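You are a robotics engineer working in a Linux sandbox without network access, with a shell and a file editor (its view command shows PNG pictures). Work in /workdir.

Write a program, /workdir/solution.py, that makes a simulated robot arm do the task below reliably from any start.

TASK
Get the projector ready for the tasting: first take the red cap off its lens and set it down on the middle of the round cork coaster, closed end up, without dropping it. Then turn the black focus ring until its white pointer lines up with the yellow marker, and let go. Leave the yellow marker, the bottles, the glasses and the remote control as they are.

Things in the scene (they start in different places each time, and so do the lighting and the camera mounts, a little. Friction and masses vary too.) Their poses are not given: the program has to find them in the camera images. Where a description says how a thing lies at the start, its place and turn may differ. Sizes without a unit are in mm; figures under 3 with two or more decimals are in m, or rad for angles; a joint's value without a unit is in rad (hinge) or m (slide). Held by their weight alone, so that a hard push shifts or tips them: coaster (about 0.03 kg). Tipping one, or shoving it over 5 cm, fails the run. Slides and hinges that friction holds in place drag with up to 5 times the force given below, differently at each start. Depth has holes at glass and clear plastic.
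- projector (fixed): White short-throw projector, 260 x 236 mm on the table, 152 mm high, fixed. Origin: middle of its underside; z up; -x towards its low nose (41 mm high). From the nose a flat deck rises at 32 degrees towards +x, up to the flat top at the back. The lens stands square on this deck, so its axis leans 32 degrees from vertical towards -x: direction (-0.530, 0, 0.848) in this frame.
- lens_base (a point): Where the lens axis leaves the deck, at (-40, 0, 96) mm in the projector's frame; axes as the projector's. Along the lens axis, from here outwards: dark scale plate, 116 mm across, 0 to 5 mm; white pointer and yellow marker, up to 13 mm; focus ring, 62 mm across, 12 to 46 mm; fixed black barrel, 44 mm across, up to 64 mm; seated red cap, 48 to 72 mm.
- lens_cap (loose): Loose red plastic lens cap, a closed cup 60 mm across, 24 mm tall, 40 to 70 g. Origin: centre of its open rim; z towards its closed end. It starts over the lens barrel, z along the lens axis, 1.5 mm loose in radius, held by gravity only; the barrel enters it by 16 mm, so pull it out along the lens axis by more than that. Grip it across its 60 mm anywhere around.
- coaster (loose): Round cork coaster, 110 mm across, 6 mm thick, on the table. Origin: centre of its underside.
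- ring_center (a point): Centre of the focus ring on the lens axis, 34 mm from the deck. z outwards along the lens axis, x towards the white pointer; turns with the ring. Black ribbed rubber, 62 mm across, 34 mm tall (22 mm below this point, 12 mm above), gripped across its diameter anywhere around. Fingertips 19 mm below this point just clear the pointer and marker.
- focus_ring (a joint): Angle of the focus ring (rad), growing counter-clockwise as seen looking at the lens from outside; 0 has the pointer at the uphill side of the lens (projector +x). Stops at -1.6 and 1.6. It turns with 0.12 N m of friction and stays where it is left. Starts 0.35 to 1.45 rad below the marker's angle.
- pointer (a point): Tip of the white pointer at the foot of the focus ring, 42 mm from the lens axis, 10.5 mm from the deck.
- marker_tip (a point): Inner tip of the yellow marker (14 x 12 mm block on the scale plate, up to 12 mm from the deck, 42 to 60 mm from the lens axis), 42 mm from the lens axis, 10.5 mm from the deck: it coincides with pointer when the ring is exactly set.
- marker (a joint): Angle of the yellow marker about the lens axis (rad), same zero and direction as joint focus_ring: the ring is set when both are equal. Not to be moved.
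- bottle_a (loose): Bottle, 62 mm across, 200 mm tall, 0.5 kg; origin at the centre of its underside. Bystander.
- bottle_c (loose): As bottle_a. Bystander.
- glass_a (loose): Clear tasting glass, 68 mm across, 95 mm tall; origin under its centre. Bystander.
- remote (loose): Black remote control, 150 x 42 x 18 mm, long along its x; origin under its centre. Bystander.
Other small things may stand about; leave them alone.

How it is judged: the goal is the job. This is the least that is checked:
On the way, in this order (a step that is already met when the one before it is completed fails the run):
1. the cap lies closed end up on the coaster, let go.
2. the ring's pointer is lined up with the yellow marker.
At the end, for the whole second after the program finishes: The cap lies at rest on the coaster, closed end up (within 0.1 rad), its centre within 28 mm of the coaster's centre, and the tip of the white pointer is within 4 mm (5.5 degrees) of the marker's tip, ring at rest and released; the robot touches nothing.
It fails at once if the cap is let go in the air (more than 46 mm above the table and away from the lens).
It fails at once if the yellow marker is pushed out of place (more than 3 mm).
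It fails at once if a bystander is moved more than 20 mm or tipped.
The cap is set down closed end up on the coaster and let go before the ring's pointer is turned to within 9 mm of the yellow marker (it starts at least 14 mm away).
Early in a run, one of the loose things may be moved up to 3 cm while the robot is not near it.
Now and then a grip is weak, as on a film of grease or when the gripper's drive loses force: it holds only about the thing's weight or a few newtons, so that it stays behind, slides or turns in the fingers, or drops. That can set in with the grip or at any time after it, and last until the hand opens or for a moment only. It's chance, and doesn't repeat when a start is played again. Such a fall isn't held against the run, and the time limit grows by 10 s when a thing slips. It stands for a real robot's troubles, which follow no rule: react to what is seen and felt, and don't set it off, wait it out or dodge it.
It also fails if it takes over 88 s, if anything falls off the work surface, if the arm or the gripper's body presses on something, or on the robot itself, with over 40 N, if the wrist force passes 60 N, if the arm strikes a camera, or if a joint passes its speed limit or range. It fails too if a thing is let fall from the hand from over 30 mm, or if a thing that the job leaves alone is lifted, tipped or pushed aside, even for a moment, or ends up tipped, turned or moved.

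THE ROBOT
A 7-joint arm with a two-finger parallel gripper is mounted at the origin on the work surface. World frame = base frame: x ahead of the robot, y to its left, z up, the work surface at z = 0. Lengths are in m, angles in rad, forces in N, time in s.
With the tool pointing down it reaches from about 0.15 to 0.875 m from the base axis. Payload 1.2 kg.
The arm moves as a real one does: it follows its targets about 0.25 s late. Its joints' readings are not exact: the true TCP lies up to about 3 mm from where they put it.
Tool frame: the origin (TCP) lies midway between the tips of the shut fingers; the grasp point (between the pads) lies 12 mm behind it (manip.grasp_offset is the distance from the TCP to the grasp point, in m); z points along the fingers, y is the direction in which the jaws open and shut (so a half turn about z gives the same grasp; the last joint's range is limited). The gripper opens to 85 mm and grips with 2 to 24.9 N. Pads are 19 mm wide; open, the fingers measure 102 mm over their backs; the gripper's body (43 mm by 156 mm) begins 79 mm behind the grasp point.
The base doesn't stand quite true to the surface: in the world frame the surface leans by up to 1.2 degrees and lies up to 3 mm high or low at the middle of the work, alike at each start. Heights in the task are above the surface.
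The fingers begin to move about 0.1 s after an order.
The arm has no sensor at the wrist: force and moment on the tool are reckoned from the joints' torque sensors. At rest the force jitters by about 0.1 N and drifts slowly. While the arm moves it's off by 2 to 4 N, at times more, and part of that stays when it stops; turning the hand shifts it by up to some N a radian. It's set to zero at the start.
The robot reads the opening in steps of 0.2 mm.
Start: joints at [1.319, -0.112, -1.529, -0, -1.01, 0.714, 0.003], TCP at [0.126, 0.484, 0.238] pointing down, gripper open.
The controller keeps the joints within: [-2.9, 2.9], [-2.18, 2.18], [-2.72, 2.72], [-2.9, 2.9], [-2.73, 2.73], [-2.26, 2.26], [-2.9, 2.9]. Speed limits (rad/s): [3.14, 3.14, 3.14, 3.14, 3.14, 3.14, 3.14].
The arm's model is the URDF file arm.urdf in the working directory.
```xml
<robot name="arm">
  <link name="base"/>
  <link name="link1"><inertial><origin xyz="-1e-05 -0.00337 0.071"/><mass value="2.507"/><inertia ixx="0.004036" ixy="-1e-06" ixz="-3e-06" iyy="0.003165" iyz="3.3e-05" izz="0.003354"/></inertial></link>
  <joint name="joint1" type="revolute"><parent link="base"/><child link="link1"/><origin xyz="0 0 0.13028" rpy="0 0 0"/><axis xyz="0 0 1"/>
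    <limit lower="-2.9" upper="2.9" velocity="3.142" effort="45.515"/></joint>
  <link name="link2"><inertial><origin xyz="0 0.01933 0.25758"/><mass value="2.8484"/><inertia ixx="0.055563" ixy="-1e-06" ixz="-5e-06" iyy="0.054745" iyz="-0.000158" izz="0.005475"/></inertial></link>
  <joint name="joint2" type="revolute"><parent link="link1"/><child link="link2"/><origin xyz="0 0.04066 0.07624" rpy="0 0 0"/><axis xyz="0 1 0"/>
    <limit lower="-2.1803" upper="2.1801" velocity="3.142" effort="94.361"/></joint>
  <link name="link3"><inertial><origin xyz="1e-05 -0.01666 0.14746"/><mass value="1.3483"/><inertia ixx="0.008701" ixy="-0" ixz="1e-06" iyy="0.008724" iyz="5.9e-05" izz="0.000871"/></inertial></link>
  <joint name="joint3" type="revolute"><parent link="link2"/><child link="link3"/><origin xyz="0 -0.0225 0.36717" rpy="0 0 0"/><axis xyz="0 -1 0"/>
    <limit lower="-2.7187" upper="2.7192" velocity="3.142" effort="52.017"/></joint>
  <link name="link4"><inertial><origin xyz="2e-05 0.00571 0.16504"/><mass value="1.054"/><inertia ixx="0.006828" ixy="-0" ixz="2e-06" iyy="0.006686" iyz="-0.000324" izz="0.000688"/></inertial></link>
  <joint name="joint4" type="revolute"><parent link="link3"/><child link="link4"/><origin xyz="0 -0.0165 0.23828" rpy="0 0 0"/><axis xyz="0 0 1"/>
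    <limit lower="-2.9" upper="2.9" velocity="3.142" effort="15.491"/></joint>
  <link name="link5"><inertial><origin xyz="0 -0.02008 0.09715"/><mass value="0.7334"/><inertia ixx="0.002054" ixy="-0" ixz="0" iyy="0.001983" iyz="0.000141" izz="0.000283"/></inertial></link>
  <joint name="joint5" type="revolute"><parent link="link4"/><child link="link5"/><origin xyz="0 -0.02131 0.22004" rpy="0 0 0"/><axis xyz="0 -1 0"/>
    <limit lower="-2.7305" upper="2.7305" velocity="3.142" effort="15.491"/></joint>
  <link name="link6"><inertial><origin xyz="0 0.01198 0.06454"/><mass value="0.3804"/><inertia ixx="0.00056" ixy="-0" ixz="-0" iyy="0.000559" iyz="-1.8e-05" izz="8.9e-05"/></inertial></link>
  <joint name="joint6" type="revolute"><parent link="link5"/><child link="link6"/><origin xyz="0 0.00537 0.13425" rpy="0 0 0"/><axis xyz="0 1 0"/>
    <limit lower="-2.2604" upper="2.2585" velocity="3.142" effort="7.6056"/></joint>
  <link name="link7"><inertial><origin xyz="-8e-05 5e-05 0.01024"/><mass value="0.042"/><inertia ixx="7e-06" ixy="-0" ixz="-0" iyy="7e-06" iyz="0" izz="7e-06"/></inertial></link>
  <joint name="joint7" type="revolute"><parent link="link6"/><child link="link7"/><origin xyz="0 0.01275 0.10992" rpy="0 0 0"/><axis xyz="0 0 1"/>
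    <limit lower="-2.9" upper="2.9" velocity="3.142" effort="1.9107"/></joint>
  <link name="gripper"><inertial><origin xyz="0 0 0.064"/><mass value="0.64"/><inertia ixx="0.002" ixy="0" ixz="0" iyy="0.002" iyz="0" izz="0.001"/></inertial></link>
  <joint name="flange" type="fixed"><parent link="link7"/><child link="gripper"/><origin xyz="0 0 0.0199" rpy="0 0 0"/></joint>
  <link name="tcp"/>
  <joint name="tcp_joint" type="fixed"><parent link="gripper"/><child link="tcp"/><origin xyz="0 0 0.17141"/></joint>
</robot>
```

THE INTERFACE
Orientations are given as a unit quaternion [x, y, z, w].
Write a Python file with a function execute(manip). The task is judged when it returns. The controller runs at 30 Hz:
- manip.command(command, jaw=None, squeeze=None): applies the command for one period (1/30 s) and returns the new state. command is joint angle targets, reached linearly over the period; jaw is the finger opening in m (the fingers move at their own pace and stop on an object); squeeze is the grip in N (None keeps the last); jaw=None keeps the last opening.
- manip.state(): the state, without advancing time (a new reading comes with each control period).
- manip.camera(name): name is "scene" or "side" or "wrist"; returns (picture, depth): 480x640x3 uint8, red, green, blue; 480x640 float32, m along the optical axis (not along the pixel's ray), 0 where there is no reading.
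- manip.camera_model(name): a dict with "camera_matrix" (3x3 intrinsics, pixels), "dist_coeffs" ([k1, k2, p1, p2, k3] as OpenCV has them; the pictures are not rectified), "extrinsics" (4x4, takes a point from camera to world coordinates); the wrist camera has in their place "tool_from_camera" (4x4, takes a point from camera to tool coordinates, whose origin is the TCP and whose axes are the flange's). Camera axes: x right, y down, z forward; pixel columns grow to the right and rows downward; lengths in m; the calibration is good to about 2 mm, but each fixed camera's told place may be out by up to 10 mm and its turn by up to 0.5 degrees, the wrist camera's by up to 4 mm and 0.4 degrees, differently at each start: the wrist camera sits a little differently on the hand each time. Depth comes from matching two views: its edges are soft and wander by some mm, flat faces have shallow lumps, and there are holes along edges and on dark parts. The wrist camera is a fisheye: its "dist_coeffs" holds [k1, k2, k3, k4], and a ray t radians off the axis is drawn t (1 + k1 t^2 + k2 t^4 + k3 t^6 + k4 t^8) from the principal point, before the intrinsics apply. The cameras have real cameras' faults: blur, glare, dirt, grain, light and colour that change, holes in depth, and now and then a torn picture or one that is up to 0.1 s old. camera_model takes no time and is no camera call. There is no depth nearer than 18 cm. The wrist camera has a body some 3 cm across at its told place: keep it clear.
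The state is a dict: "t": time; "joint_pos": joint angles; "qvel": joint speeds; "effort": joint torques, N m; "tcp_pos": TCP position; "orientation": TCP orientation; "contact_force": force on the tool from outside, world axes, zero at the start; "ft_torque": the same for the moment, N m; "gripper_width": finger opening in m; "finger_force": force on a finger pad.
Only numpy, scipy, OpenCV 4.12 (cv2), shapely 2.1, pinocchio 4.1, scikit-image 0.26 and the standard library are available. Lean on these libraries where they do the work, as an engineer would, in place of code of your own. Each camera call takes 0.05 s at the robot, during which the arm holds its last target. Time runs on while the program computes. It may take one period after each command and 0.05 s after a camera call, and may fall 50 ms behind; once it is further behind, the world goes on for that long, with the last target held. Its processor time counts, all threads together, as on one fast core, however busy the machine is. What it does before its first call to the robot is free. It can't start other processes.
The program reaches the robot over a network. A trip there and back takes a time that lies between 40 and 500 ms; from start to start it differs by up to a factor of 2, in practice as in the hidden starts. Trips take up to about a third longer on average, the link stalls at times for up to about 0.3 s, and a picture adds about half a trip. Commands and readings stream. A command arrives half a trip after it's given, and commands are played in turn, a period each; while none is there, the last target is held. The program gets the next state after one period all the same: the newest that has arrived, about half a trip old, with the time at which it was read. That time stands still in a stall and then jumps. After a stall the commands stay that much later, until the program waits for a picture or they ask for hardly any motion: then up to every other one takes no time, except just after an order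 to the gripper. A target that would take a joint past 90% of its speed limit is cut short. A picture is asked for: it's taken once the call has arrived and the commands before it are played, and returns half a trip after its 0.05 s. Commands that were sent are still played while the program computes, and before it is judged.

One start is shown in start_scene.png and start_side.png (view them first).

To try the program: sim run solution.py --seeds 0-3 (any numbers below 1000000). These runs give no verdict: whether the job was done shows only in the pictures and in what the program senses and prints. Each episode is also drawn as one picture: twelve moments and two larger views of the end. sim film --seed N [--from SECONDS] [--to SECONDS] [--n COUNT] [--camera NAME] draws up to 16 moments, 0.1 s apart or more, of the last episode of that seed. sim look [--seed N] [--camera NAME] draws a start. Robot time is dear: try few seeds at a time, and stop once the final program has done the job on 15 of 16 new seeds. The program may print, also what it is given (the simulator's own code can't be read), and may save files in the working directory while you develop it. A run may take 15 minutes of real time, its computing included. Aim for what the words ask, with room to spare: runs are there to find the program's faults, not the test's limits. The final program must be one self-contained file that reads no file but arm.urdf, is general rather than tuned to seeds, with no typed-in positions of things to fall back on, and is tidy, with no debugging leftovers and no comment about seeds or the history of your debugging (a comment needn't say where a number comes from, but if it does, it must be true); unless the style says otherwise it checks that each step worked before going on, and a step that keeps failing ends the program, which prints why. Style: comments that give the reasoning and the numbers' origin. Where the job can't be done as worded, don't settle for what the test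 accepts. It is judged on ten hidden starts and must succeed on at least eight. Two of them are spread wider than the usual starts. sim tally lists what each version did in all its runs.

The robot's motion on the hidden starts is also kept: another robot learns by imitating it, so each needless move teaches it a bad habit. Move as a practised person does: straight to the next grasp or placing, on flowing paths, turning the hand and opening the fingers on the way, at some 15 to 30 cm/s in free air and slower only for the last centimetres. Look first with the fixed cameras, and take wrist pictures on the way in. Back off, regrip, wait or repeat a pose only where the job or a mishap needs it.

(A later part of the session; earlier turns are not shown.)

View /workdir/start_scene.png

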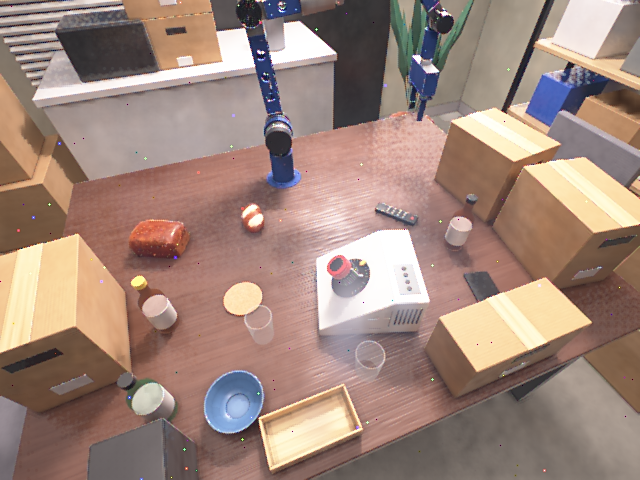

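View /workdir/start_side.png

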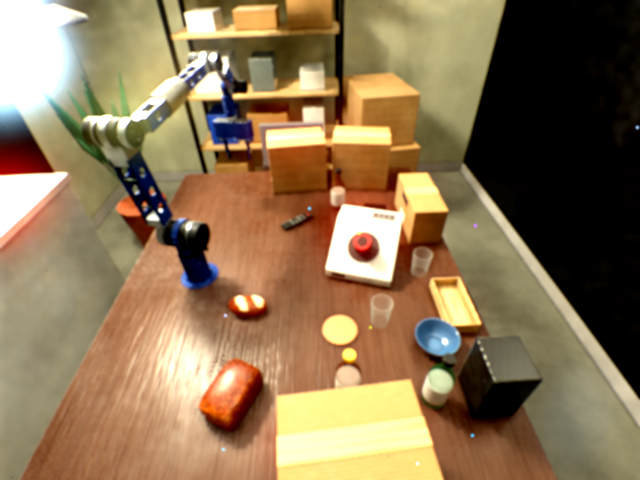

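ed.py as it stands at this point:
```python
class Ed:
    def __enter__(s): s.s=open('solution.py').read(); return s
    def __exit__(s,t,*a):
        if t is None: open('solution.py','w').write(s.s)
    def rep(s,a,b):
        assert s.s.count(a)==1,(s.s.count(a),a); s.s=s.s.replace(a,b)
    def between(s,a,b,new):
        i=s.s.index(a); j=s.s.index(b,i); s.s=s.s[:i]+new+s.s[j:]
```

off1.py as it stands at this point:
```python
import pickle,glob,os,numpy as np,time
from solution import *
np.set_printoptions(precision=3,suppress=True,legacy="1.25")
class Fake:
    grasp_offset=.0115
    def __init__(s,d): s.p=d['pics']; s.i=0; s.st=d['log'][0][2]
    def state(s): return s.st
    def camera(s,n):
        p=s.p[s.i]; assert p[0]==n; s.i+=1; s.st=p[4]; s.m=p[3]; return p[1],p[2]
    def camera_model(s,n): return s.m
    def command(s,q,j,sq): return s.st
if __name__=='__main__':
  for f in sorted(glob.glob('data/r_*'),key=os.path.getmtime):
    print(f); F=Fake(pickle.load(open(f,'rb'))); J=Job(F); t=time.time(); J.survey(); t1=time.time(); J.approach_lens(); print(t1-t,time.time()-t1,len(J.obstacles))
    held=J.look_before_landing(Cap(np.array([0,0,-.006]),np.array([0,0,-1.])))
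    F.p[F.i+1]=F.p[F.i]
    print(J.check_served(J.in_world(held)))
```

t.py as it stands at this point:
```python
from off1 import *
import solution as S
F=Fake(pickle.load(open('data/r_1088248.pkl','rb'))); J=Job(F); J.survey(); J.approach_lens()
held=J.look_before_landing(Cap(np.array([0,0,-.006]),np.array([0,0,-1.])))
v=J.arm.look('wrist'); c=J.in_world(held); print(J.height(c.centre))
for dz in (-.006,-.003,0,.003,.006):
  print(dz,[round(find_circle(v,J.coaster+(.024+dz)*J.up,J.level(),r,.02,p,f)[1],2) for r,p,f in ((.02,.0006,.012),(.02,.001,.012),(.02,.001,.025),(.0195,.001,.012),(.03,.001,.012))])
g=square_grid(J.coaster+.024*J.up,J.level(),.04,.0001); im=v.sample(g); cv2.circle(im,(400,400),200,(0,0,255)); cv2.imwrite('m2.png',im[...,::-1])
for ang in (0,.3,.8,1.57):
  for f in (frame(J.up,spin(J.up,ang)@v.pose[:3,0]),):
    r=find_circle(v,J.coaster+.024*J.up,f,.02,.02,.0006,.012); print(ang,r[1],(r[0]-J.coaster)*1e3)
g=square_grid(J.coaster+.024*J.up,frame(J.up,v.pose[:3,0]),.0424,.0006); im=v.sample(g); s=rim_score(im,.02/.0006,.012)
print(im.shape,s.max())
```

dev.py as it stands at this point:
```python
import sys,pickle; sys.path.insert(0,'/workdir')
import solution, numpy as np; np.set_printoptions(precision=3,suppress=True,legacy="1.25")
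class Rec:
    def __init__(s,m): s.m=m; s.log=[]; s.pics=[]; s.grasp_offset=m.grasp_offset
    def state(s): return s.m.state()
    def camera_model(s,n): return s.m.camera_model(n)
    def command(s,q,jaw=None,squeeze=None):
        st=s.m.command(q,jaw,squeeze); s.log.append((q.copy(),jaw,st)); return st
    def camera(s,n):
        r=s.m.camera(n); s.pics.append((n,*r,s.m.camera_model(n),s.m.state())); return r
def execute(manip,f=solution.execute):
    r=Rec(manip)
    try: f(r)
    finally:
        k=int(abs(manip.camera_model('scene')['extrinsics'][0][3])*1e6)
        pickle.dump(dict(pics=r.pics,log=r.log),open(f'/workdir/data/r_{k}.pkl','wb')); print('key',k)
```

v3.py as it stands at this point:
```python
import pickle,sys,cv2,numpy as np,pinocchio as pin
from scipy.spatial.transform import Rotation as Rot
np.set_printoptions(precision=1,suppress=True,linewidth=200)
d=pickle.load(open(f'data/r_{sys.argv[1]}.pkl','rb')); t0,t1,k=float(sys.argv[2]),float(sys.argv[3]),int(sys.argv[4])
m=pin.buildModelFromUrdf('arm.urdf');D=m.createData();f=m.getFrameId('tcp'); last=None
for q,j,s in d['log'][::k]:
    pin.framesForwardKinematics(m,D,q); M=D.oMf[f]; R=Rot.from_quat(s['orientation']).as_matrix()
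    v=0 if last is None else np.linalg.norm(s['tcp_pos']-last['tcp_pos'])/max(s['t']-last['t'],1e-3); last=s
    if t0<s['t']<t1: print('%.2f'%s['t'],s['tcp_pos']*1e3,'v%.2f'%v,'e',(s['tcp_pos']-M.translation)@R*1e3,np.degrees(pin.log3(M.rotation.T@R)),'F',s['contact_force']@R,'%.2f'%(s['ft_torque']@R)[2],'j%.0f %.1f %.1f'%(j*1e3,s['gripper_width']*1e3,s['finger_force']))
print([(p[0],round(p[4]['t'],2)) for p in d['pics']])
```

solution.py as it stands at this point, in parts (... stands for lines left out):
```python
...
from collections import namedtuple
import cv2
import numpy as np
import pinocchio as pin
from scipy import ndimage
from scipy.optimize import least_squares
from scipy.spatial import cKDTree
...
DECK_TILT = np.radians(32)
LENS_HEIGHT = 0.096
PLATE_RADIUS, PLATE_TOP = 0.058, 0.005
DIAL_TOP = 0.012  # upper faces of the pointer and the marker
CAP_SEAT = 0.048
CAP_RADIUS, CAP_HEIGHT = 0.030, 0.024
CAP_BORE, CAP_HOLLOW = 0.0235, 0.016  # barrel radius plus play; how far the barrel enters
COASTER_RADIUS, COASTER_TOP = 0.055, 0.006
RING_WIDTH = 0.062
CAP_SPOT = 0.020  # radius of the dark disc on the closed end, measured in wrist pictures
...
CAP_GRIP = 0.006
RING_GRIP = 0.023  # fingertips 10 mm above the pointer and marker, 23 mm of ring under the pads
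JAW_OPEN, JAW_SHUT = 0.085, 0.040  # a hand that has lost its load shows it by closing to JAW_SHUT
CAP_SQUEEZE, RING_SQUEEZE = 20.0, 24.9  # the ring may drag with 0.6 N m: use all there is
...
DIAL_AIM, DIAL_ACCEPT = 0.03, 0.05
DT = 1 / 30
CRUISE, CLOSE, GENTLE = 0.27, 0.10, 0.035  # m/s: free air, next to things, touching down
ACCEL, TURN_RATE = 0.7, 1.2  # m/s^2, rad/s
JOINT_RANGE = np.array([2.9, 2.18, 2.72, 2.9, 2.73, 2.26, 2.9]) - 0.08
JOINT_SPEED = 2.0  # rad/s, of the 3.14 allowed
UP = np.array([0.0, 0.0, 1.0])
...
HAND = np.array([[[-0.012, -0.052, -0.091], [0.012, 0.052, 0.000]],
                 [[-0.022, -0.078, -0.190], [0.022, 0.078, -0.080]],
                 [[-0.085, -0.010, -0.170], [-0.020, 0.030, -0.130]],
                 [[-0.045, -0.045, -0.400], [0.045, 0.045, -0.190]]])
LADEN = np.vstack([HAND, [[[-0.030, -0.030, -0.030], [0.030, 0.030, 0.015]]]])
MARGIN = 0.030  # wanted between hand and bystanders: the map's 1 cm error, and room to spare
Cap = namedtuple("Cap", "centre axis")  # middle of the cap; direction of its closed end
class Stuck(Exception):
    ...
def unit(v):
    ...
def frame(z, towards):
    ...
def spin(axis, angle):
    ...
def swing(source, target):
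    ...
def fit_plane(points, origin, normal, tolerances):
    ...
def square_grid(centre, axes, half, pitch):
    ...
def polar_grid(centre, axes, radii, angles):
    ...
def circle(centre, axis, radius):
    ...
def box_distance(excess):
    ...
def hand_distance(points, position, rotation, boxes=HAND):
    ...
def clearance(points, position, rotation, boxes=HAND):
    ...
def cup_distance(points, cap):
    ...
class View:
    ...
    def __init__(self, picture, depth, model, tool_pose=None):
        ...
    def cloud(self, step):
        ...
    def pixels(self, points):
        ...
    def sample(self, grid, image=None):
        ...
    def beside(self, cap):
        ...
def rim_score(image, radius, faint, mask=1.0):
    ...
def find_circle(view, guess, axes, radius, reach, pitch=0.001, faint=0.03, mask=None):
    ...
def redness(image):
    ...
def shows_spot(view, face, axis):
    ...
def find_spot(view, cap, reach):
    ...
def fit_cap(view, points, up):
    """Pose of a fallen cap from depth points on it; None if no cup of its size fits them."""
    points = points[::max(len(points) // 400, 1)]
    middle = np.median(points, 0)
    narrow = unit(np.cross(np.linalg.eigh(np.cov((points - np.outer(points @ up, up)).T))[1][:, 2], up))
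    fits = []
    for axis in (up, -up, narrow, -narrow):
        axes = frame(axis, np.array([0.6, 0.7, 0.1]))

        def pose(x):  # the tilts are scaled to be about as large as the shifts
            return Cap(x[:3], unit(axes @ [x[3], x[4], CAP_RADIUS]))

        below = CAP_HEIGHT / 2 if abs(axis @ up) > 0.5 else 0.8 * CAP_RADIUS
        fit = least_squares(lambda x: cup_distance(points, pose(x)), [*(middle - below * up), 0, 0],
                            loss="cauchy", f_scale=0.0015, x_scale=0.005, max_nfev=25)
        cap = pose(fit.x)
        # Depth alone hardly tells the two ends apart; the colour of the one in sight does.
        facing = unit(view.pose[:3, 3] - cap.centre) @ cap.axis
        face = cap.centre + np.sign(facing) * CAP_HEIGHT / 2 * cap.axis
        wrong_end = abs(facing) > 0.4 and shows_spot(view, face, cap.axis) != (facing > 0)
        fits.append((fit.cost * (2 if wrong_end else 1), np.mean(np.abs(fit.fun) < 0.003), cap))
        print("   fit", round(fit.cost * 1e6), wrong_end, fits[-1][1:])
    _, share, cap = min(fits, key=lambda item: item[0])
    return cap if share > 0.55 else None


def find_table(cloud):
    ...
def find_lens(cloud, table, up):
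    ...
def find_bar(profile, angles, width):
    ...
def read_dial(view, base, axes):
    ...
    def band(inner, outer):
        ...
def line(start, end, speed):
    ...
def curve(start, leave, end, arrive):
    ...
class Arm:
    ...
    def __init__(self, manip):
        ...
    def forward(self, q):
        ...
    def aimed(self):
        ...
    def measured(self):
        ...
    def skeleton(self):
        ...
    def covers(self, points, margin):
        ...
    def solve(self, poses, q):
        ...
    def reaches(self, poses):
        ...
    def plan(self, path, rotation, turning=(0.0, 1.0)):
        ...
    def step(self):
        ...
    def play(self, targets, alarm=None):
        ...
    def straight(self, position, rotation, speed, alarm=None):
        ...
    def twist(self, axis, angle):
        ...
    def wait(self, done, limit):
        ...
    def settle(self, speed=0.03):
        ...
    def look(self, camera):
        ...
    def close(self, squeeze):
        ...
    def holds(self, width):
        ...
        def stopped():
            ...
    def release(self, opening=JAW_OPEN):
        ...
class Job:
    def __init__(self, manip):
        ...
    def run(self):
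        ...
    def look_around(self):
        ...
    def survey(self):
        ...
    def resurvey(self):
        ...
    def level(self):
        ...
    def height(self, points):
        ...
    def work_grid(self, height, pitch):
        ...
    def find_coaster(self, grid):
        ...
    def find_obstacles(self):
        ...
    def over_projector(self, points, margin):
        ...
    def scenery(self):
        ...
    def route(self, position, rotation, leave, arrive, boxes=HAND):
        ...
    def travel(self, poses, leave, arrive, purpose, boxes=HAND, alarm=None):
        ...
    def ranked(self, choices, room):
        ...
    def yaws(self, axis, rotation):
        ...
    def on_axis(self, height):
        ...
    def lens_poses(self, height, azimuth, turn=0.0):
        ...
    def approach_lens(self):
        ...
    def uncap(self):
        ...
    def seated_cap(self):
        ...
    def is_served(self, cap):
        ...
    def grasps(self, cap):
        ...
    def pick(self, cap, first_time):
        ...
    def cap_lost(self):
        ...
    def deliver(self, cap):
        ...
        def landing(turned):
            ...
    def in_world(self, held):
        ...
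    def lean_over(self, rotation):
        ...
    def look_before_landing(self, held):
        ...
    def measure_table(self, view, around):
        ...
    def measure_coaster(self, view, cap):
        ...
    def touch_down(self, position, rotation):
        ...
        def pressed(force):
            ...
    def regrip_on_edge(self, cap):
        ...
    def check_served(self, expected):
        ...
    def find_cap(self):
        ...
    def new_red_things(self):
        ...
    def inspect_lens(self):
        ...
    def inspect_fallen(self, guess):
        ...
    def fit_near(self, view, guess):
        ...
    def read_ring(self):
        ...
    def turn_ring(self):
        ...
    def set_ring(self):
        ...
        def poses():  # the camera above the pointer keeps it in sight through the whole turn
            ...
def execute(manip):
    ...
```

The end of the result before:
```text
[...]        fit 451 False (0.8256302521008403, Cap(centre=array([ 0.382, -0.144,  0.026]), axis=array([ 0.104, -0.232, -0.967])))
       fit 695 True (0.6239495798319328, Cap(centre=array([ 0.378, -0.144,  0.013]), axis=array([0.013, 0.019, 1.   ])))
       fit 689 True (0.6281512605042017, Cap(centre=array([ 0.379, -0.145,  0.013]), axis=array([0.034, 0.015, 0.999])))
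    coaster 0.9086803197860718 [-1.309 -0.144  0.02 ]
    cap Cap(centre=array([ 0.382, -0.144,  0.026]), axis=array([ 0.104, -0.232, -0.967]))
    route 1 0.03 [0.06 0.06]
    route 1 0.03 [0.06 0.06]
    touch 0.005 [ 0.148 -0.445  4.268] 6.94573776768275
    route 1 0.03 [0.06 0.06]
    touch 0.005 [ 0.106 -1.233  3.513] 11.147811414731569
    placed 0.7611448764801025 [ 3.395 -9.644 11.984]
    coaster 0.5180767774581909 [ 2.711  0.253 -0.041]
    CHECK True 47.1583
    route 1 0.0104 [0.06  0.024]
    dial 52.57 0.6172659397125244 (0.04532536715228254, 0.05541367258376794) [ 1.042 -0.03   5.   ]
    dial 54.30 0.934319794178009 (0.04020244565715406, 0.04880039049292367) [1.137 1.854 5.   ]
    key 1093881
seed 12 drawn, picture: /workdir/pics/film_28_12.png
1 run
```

```bash
cd /workdir; sim film --seed 12 --from 32 --to 48 --n 16 --camera side; cat > v7.py <<'E'
import pickle,sys,cv2,numpy as np
d=pickle.load(open(f'data/r_{sys.argv[1]}.pkl','rb')); P=[]
for p in d['pics']:
    if p[0]=='wrist' and any(abs(p[4]['t']-float(t))<float(sys.argv[2]) for t in sys.argv[3:]):
        dp=p[2]; m=np.median(dp[200:260,280:380][dp[200:260,280:380]>0]) if (dp[200:260,280:380]>0).any() else .25
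        h=cv2.applyColorMap(np.clip((dp-m+.03)/.07*255,0,255).astype(np.uint8),cv2.COLORMAP_TURBO); h[dp==0]=0
        P.append(np.vstack([cv2.putText(p[1][100:400,180:500,::-1].copy(),'%.1f'%p[4]['t'],(5,20),0,.6,(0,255,255),2),h[100:400,180:500]]))
cv2.imwrite('m.png',np.hstack(P))
E
python3 v7.py 1093881 3 14 31.5 47
```

View /workdir/m.png

```text
picture: /workdir/pics/part_0_12.png
```

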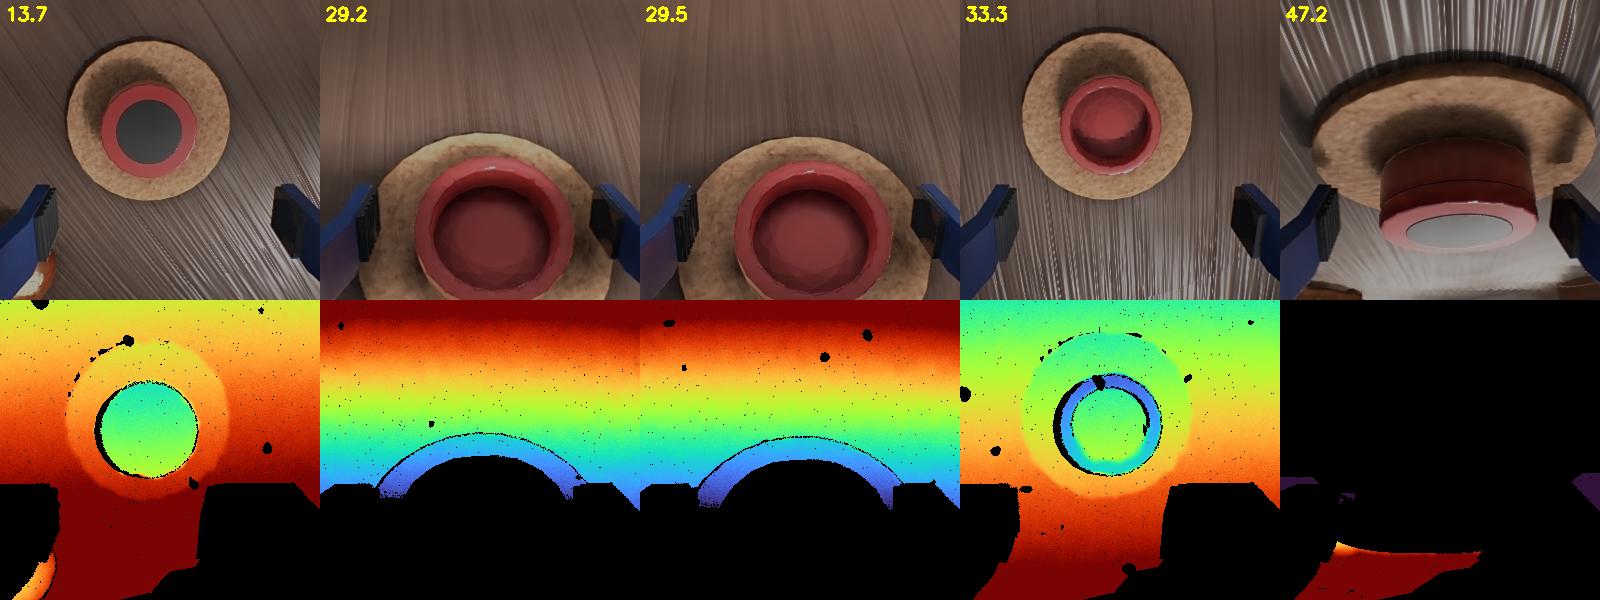

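```bash
cd /workdir; python3 - <<'E'
from ed import Ed
with Ed() as e:
    e.between('    middle = np.median(points, 0)','        # Depth alone hardly','''    middle = np.median(points, 0)
    middle += up * (np.percentile(points @ up, 90) - middle @ up)  # start from the cap's top
    level = points - np.outer(points @ up, up)
    narrow = unit(np.cross(np.linalg.eigh(np.cov(level.T))[1][:, 2], up))
    robust = dict(loss="cauchy", f_scale=0.0015, x_scale=0.005, max_nfev=25)
    fits = []
    for axis, below in ((up, CAP_HEIGHT / 2), (-up, CAP_HEIGHT / 2), (narrow, CAP_RADIUS), (-narrow, CAP_RADIUS)):
        axes = frame(axis, np.array([0.6, 0.7, 0.1]))

        def pose(x):  # the tilts are scaled to be about as large as the shifts
            return Cap(x[:3], unit(axes @ [x[3], x[4], CAP_RADIUS]))

        # Finding the place before freeing the tilt keeps the fit out of false minima.
        fit = least_squares(lambda x: cup_distance(points, Cap(x, axis)), middle - below * up, **robust)
        fit = least_squares(lambda x: cup_distance(points, pose(x)), [*fit.x, 0, 0], **robust)
        cap = pose(fit.x)
''')
E
cat > t.py <<'E'
from off1 import *
F=Fake(pickle.load(open('data/r_1093881.pkl','rb'))); J=Job(F); J.survey(); J.approach_lens(); J.resurvey()
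for t in (13.7,33.3):
    F.i=int(np.argmin([abs(p[4]['t']-t) for p in F.p])); v=J.arm.look('wrist'); g=np.array([.383,-.157,.017]); J.measure_table(v,g); t0=time.time(); print(J.fit_near(v,g),time.time()-t0)
E
python3 t.py | tail -10
cat > edge.py <<'E'
import sys; sys.path.insert(0,'/workdir')
import dev, solution as S, numpy as np
cs,fc,ro=S.Job.check_served,S.Job.find_cap,S.Job.regrip_on_edge; n=[0,0,0]
def check(s,e):
    n[0]+=1; r=cs(s,e); print('CHECK',r,s.arm.state['t']); return r and n[0]>1
def find(s):
    n[1]+=1; c=fc(s)
    return S.Cap(c.centre,-c.axis) if n[1]==1 else c
def regrip(s,c):
    n[2]+=1
    return ro(s,c) if n[2]>1 else False
S.Job.check_served,S.Job.find_cap,S.Job.regrip_on_edge=check,find,regrip
def execute(m): n[:]=0,0,0; dev.execute(m)
E
sim run edge.py --seeds 13 | grep -v bars
```

```text
   fit 110 False (0.9891067538126361, Cap(centre=array([ 0.376, -0.144,  0.02 ]), axis=array([0.027, 0.003, 1.   ])))
   fit 971 True (0.5185185185185185, Cap(centre=array([ 0.376, -0.144,  0.02 ]), axis=array([-0.027, -0.   , -1.   ])))
   fit 446 False (0.8431372549019608, Cap(centre=array([ 0.374, -0.143,  0.026]), axis=array([-0.239,  0.175,  0.955])))
   fit 428 False (0.869281045751634, Cap(centre=array([ 0.379, -0.145,  0.025]), axis=array([ 0.314, -0.085,  0.946])))
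Cap(centre=array([ 0.376, -0.144,  0.02 ]), axis=array([0.027, 0.003, 1.   ])) 0.23723888397216797
   fit 834 True (0.5315126050420168, Cap(centre=array([ 0.38 , -0.143,  0.019]), axis=array([ 0.043, -0.004,  0.999])))
   fit 128 False (0.9852941176470589, Cap(centre=array([ 0.378, -0.144,  0.02 ]), axis=array([-0.033, -0.007, -0.999])))
   fit 691 True (0.6239495798319328, Cap(centre=array([ 0.379, -0.145,  0.013]), axis=array([0.015, 0.014, 1.   ])))
   fit 689 True (0.6281512605042017, Cap(centre=array([ 0.379, -0.144,  0.013]), axis=array([0.034, 0.015, 0.999])))
Cap(centre=array([ 0.378, -0.144,  0.02 ]), axis=array([-0.033, -0.007, -0.999])) 0.20357036590576172
seed 13: ran (45.68 s, 0.97 s of it while the program computed)
  peaks (forces smoothed over 0.04 s; joint_speed as a share of its limit): {'wrist_N': 18.23, 'joint_speed': 0.45}
  printed:
    fixed coaster 1.8508055 [ 0.486 -0.308  0.006]
    route 1 0.03 [0.06  0.056]
    lens 0.8353500366210938 (-0.4079467101671129, 0.06724715590654112) [ 1.013 -2.857 -0.   ]
    fixed coaster 1.8074831 [ 0.482 -0.336  0.006]
    route 1 0.0137 [0.015 0.06 ]
    held [0.978 0.865 0.487] [ 1.752 -2.312 -0.   ]
    coaster 0.5241394639015198 [ 4.207 -1.654 -0.077]
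    touch 0.005 [ 0.018 -0.011 -0.214] 2.5463297834050382
    placed 0.9816471338272095 [ 0.335  0.149 11.996]
    coaster 0.7493597269058228 [ 0.346  0.173 -0.006]
    CHECK True 11.8417
    The cap is not on the coaster yet: looking for it.
      blob 0.0003024476646562317 0.17251375 [ 0.178 -0.149  0.05 ]
      blob 0.003038534392681746 0.5370234 [ 0.492 -0.33   0.028]
      blob 0.0004702998755481264 0.29049644 [0.818 0.294 0.149]
      blob 0.002424152761674181 0.6645996 [ 0.484 -0.345  0.028]
    guess [ 0.484 -0.345  0.028]
    route 1 0.03 [0.06 0.06]
       fit 109 False (0.9863945578231292, Cap(centre=array([ 0.487, -0.337,  0.016]), axis=array([ 0.015, -0.003,  1.   ])))
       fit 933 True (0.5170068027210885, Cap(centre=array([ 0.487, -0.338,  0.016]), axis=array([-0.009,  0.015, -1.   ])))
       fit 428 False (0.8299319727891157, Cap(centre=array([ 0.484, -0.337,  0.021]), axis=array([-0.285,  0.04 ,  0.958])))
       fit 409 False (0.8390022675736961, Cap(centre=array([ 0.489, -0.338,  0.021]), axis=array([0.322, 0.051, 0.945])))
    coaster 0.9101642370223999 [-0.068  0.18   0.001]
    cap Cap(centre=array([ 0.487, -0.337,  0.016]), axis=array([ 0.015, -0.003,  1.   ]))
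    route 1 0.03 [0.06 0.06]
    route 1 0.03 [0.06 0.06]
    touch 0.008 [ 0.262 -0.058 -2.022] 3.097465159776709
    The cap is not on the coaster yet: looking for it.
      blob 0.0022655165967641177 0.64253396 [ 0.486 -0.341  0.029]
      blob 0.000454798042629475 0.4375 [0.814 0.334 0.061]
      blob 0.0014722080773198719 0.8214286 [ 0.495 -0.35   0.03 ]
    guess [ 0.495 -0.35   0.03 ]
    route 1 0.0162 [0.06  0.046]
       fit 834 True (0.6853146853146853, Cap(centre=array([ 0.487, -0.347,  0.05 ]), axis=array([ 0.143, -0.166,  0.976])))
       fit 206 False (0.9324009324009324, Cap(centre=array([ 0.486, -0.344,  0.033]), axis=array([-0.967, -0.256,  0.017])))
       fit 262 False (0.9090909090909091, Cap(centre=array([ 0.488, -0.344,  0.033]), axis=array([0.981, 0.19 , 0.026])))
       fit 199 False (0.9324009324009324, Cap(centre=array([ 0.485, -0.345,  0.034]), axis=array([-0.967, -0.251,  0.053])))
    route 1 0.0155 [0.045 0.06 ]
       fit 443 True (0.7966507177033493, Cap(centre=array([ 0.484, -0.343,  0.043]), axis=array([-0.75 , -0.349,  0.562])))
       fit 515 False (0.7416267942583732, Cap(centre=array([ 0.473, -0.347,  0.038]), axis=array([ 0.842,  0.337, -0.422])))
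       fit 526 True (0.7296650717703349, Cap(centre=array([ 0.487, -0.34 ,  0.032]), axis=array([ 0.968,  0.246, -0.056])))
       fit 246 True (0.9066985645933014, Cap(centre=array([ 0.479, -0.342,  0.033]), axis=array([-0.965, -0.246,  0.086])))
    cap Cap(centre=array([ 0.479, -0.342,  0.033]), axis=array([-0.965, -0.246,  0.086]))
    route 1 0.03 [0.06 0.06]
    route 1 0.0191 [0.055 0.06 ]
    route 1 0.0251 [0.055 0.06 ]
    touch 0.005 [ 0.528  0.328 10.573] 17.876087956321715
    placed 0.857277512550354 [ -1.762 -11.167  12.035]
    coaster 0.5453811883926392 [ 0.197 -1.79  -0.003]
    CHECK True 36.6417
    route 1 0.0148 [0.043 0.024]
    dial 42.44 0.6418657302856445 (0.04492565665074193, 0.06405772266056757) [0.238 0.322 5.   ]
    dial 44.22 0.9448918104171753 (0.03875134393388469, 0.05712859856445347) [0.853 0.855 5.   ]
    key 1110275
seed 13 drawn, picture: /workdir/pics/film_29_13.png
1 run
```

```bash
cd /workdir; python3 v7.py 1110275 8 29; sim film --seed 13 --from 22 --to 37 --n 16 --camera side
```

View /workdir/m.png

```bash
cd /workdir; ls -t pics | head -2; python3 v3.py 1110275 25 37 5
```

```text
picture: /workdir/pics/part_1_13.png
```

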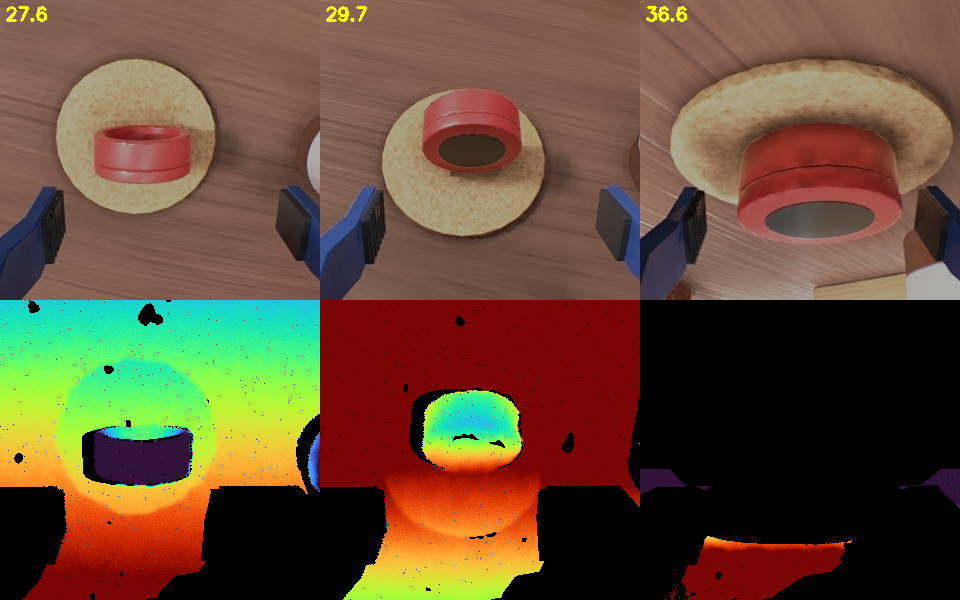

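```text
part_1_13.png
film_29_13.png
25.03 [ 463.  -344.1  110.7] v0.10 e [ 4.9 -0.   5.5] [-0.  -0.1 -0. ] F [1.7 2.8 2.2] -0.39 j85 84.6 0.0
25.20 [ 462.6 -343.7  115.5] v0.03 e [1.7 0.4 1.8] [-0.1 -0.   0. ] F [1.5 2.1 2.3] -0.28 j85 84.6 0.0
25.88 [ 462.6 -344.1  118. ] v0.00 e [0.1 0.1 0.9] [-0.  -0.1  0. ] F [1.1 2.3 2.4] -0.32 j85 84.6 0.0
26.05 [ 462.6 -344.1  118.1] v0.00 e [4.6 1.7 3.3] [-0. -6.  0.] F [1.  2.2 2.3] -0.34 j85 84.6 0.0
26.22 [ 461.  -344.8  118.2] v0.01 e [15.4  5.   0.2] [ -0.1 -16.3   0.1] F [0.5 2.5 2.1] -0.38 j85 84.6 0.0
26.38 [ 463.  -342.6  121.8] v0.03 e [20.9 10.3 -1.8] [ -0.7 -22.   -0.1] F [1.3 2.  1.4] -0.29 j85 84.6 0.0
26.55 [ 469.1 -341.3  125.8] v0.04 e [23.2 13.8 -0.6] [ -1.4 -24.   -0.5] F [0.7 1.8 0.8] -0.23 j85 84.6 0.0
26.71 [ 477.1 -342.7  129.9] v0.06 e [16.6 12.  -3.5] [ -1.5 -18.6  -0.8] F [-0.4  3.   0.7] -0.46 j85 84.6 0.0
26.88 [ 488.6 -344.6  133.4] v0.07 e [ 5.9  7.2 -4.2] [-1.2 -7.9 -0.8] F [-2.2  2.3  0.6] -0.38 j85 84.6 0.0
27.05 [ 496.6 -342.4  132.8] v0.05 e [-2.   7.2 -3. ] [-0.8 -2.8 -0.7] F [-2.4  3.2 -0.7] -0.49 j85 84.6 0.0
27.22 [ 497.2 -345.8  131.5] v0.02 e [-1.6  3.7 -1.8] [-0.3 -0.9 -0.3] F [-4.4  3.4 -0.9] -0.53 j85 84.6 0.0
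27.38 [ 496.4 -348.5  130.4] v0.02 e [-0.1  1.3 -0.7] [-0.1 -0.2 -0.1] F [-5.   3.8 -1. ] -0.57 j85 84.6 0.0
27.92 [ 495.9 -350.2  129.6] v0.00 e [ 0.8 -0.3  1.1] [-0.1  0.2  0.1] F [-3.9  2.4 -1.6] -0.34 j85 84.6 0.0
28.07 [ 496.4 -349.7  129.6] v0.00 e [-9.  -0.6  4.7] [-0.   4.9  0. ] F [-3.6  2.2 -1.7] -0.33 j85 84.6 0.0
28.25 [ 498.7 -348.6  131.1] v0.02 e [-33.5  -2.3  -1.6] [ 0.  14.9 -0.3] F [-2.8  1.8 -0.6] -0.27 j85 84.6 0.0
28.42 [ 491.  -348.4  133.1] v0.05 e [-49.6  -3.   -7.4] [-0.4 21.3 -1.1] F [-4.5  1.1  0.3] -0.18 j85 84.6 0.0
28.58 [ 469.1 -352.3  128.5] v0.14 e [-49.6  -3.2  -5.8] [-1.1 23.6 -1. ] F [-4.2  2.4 -0.7] -0.36 j85 84.6 0.0
28.75 [ 444.3 -357.5  119.3] v0.16 e [-30.   -2.3  -6.4] [-1.5 18.1 -0.6] F [-2.6  0.6  0.3] -0.15 j85 84.6 0.0
28.92 [ 425.9 -359.9  108. ] v0.13 e [-8.8  0.3 -4.1] [-1.3  8.5 -0.3] F [-1.2  1.3  1.1] -0.19 j85 84.6 0.0
29.08 [ 420.4 -364.3  101.4] v0.06 e [ 0.  -2.6 -2.1] [-0.2  3.2 -0.2] F [-1.8  1.9  2.1] -0.34 j85 84.6 0.0
29.24 [ 420.3 -364.6  100.3] v0.01 e [ 0.8 -2.8 -1.5] [ 0.1  1.2 -0.3] F [-0.7  2.6  1.3] -0.39 j85 84.6 0.0
29.42 [ 421.  -362.9  100. ] v0.01 e [ 0.2 -1.3 -0.5] [ 0.1  0.4 -0.2] F [0.6 1.7 2. ] -0.23 j85 84.6 0.0
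29.94 [ 421.1 -361.7   99.7] v0.00 e [ 0.  -0.2  0.4] [ 0.  0. -0.] F [0.7 1.1 2.4] -0.15 j85 84.6 0.0
30.10 [ 421.1 -361.6   99.7] v0.00 e [-1.  -1.6 -9.1] [-0.  -0.5 -0.1] F [0.7 1.2 2.4] -0.17 j85 84.6 0.0
30.27 [ 421.  -361.5  100.1] v0.00 e [ -3.2  -3.9 -41.2] [-0.1 -1.8 -0.2] F [0.8 1.  2.1] -0.16 j85 84.6 0.0
30.44 [ 427.9 -359.6   91.8] v0.07 e [ -3.2  -4.  -50.4] [ 0.1 -1.3 -0.2] F [ 0.5  2.  -0.2] -0.31 j85 84.6 0.0
30.61 [ 441.5 -353.4   72.4] v0.15 e [ -1.2  -1.3 -42.8] [ 0.  -0.5 -0.1] F [-0.2  1.3 -0.1] -0.19 j85 84.6 0.0
30.77 [ 454.  -349.1   55.6] v0.13 e [ -0.2  -0.2 -36. ] [-0.  -0.1 -0. ] F [ 0.5  2.2 -0.4] -0.32 j85 84.6 0.0
30.94 [ 465.2 -346.    41.9] v0.11 e [ -0.2  -0.1 -22.7] [-0. -0.  0.] F [-0.1  1.8  0.3] -0.27 j85 84.6 0.0
31.11 [ 473.5 -343.6   31.4] v0.08 e [-0.   0.1 -9.1] [-0. -0.  0.] F [-0.3  2.  -0.4] -0.29 j85 84.6 0.0
31.27 [ 477.4 -342.6   26.6] v0.04 e [ 0.   0.1 -2.8] [-0. -0.  0.] F [ 0.1  1.5 -0.4] -0.21 j85 84.6 0.0
31.44 [ 478.7 -342.5   25.1] v0.01 e [ 0.  -0.1 -0.9] [ 0. -0.  0.] F [-0.   1.2 -0.3] -0.18 j40 84.6 0.0
31.61 [ 479.  -342.4   24.7] v0.00 e [ 0.  -0.1 -0.3] [ 0. -0.  0.] F [ 0.1  1.4 -0.5] -0.20 j40 82.5 0.0
31.77 [ 479.1 -342.3   24.6] v0.00 e [ 0.  -0.  -0.1] [ 0. -0.  0.] F [-0.2  1.2 -0.5] -0.17 j40 63.2 0.3
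31.94 [ 479.2 -342.2   24.6] v0.00 e [-0.1  0.  -0.1] [-0.  -0.   0.1] F [-0.5  1.4 -0.5] -0.20 j40 59.4 19.7
32.11 [ 479.2 -342.2   24.6] v0.00 e [2.6 0.  3. ] [-0.  -0.   0.1] F [-0.5  1.4 -0.4] -0.19 j40 59.4 19.7
32.27 [ 479.2 -342.2   24.6] v0.00 e [12.   0.  13.7] [-0.  -0.   0.1] F [-0.7  1.4 -0.6] -0.19 j40 59.4 19.7
32.44 [ 478.1 -340.2   26.1] v0.02 e [21.5  2.1 23.8] [-0.3  0.1  0.3] F [0.4 0.9 2. ] -0.12 j40 59.4 19.7
32.61 [ 478.5 -340.2   38.4] v0.07 e [18.2  2.  20. ] [-0.4 -7.2  4.7] F [1.  1.5 3.3] -0.23 j40 59.4 19.7
32.77 [ 478.7 -341.7   52.5] v0.08 e [10.9  0.9 10.3] [ -0.5 -17.2  10.7] F [1.5 1.4 2.9] -0.22 j40 59.4 19.7
32.94 [ 478.3 -337.8   58.6] v0.04 e [7.  5.3 7.8] [ -1.3 -20.7  12.5] F [0.1 0.3 1.5] -0.09 j40 59.4 19.7
33.11 [ 477.9 -335.1   62.5] v0.03 e [4.  8.5 6.4] [ -1.7 -21.4  12.6] F [-0.9  2.2  2.3] -0.35 j40 59.4 19.7
33.27 [ 477.4 -335.    64.8] v0.01 e [2.8 9.3 5.8] [ -1.7 -21.5  12.4] F [-1.   1.7  1.9] -0.24 j40 59.4 19.7
33.44 [ 477.9 -335.2   66.7] v0.01 e [0.9 9.4 5.8] [ -1.6 -21.8  12.2] F [-0.2  1.5  1.8] -0.23 j40 59.4 19.7
33.61 [ 479.1 -334.9   68.3] v0.01 e [-1.5  9.3  5.7] [ -1.5 -22.2  12.5] F [-2.4  1.2  1.8] -0.18 j40 59.4 19.7
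33.77 [ 479.2 -336.8   70. ] v0.02 e [-2.1  8.7  5.6] [ -1.3 -23.3  13.2] F [-3.8  1.7 -0.9] -0.23 j40 59.4 19.7
33.94 [ 481.1 -338.4   71.4] v0.02 e [-4.   5.9  1.4] [ -0.8 -16.2   8.9] F [-4.2  2.1 -1.3] -0.30 j40 59.4 19.7
34.11 [ 484.5 -335.5   71.5] v0.03 e [-8.2  4.2 -2.3] [-0.2 -7.2  3.1] F [-4.7  0.6 -2.1] 0.00 j40 59.4 19.7
34.27 [ 487.5 -337.1   72.6] v0.02 e [-7.5  0.4 -3.8] [ 0.3 -2.8  0.6] F [-6.   1.6 -3. ] -0.23 j40 59.4 19.7
34.44 [ 485.9 -341.1   74.4] v0.03 e [-3.1 -0.2 -2.4] [ 0.2 -0.9  0.1] F [-6.3  1.4 -3.4] -0.21 j40 59.4 19.7
34.61 [ 484.4 -343.5   74.8] v0.02 e [-0.8 -0.2 -0.7] [ 0.1 -0.3  0. ] F [-5.9  0.7 -3.4] -0.10 j40 59.4 19.7
34.77 [ 483.2 -345.1   74.8] v0.01 e [ 2.4 -0.  -1. ] [-0.1 -0.1  0.1] F [-6.5  0.8 -3.7] -0.11 j40 59.4 19.7
34.94 [ 481.9 -346.9   74.7] v0.01 e [12.7  0.2 -8.2] [-0.2 -0.   0.2] F [-6.5  0.2 -3.8] -0.06 j40 59.4 19.7
35.11 [ 483.3 -345.7   72.2] v0.02 e [ 21.5  -0.4 -19.5] [-0.1 -0.   0.2] F [-5.1  0.7 -3.1] -0.08 j40 59.4 19.7
35.27 [ 485.4 -344.9   62.1] v0.06 e [ 23.3  -2.1 -23.9] [ 0.1 -0.1  0.2] F [-3.4  0.2 -4.2] -0.02 j40 59.4 19.7
35.44 [ 484.2 -344.3   46.2] v0.10 e [ 17.5  -0.9 -18.2] [ 0.1 -0.   0.1] F [-3.9 -0.6 -4.2] 0.11 j40 59.4 19.7
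35.61 [ 483.5 -343.8   32.5] v0.08 e [ 11.5  -0.2 -12.5] [ 0.  0. -0.] F [-3.6  0.1 -4.4] -0.00 j40 59.4 19.7
35.77 [ 483.2 -343.9   25.5] v0.04 e [ 8.5 -0.2 -9.2] [0.1 0.3 0.3] F [-1.2 -0.2 -8.9] 0.04 j40 59.4 20.0
35.94 [ 483.2 -343.9   25.4] v0.00 e [ 8.7 -0.2 -9.1] [0.1 0.9 0.3] F [  3.1   0.5 -17.2] 0.09 j40 59.4 20.0
36.10 [ 483.2 -344.    25.4] v0.00 e [ 0. -0.  0.] [0.1 1.1 0.3] F [  4.2   1.8 -20.8] 0.11 j85 59.4 20.0
36.27 [ 483.2 -343.9   25.5] v0.00 e [ 0.  -0.  -0.1] [0.1 1.1 0.3] F [  3.5   1.  -17.2] 0.13 j85 59.6 9.0
36.67 [ 481.6 -344.2   22.4] v0.01 e [-1.4  1.1  2.8] [-0.2  0.1 -0.1] F [-6.2 -1.1 -2.3] 0.19 j85 84.5 0.0
36.83 [ 481.6 -344.2   23.6] v0.01 e [-0.6  1.1  6. ] [-0.1  0.1 -0.1] F [-6.2 -0.9 -2.3] 0.15 j85 84.6 0.0
[('scene', 0.17), ('side', 0.39), ('wrist', 4.12), ('scene', 5.73), ('side', 5.96), ('wrist', 9.62), ('wrist', 11.84), ('scene', 13.47), ('side', 13.7), ('wrist', 14.89), ('scene', 25.48), ('side', 25.69), ('wrist', 27.65), ('wrist', 29.73), ('wrist', 36.64), ('wrist', 42.44), ('wrist', 44.22)]
```

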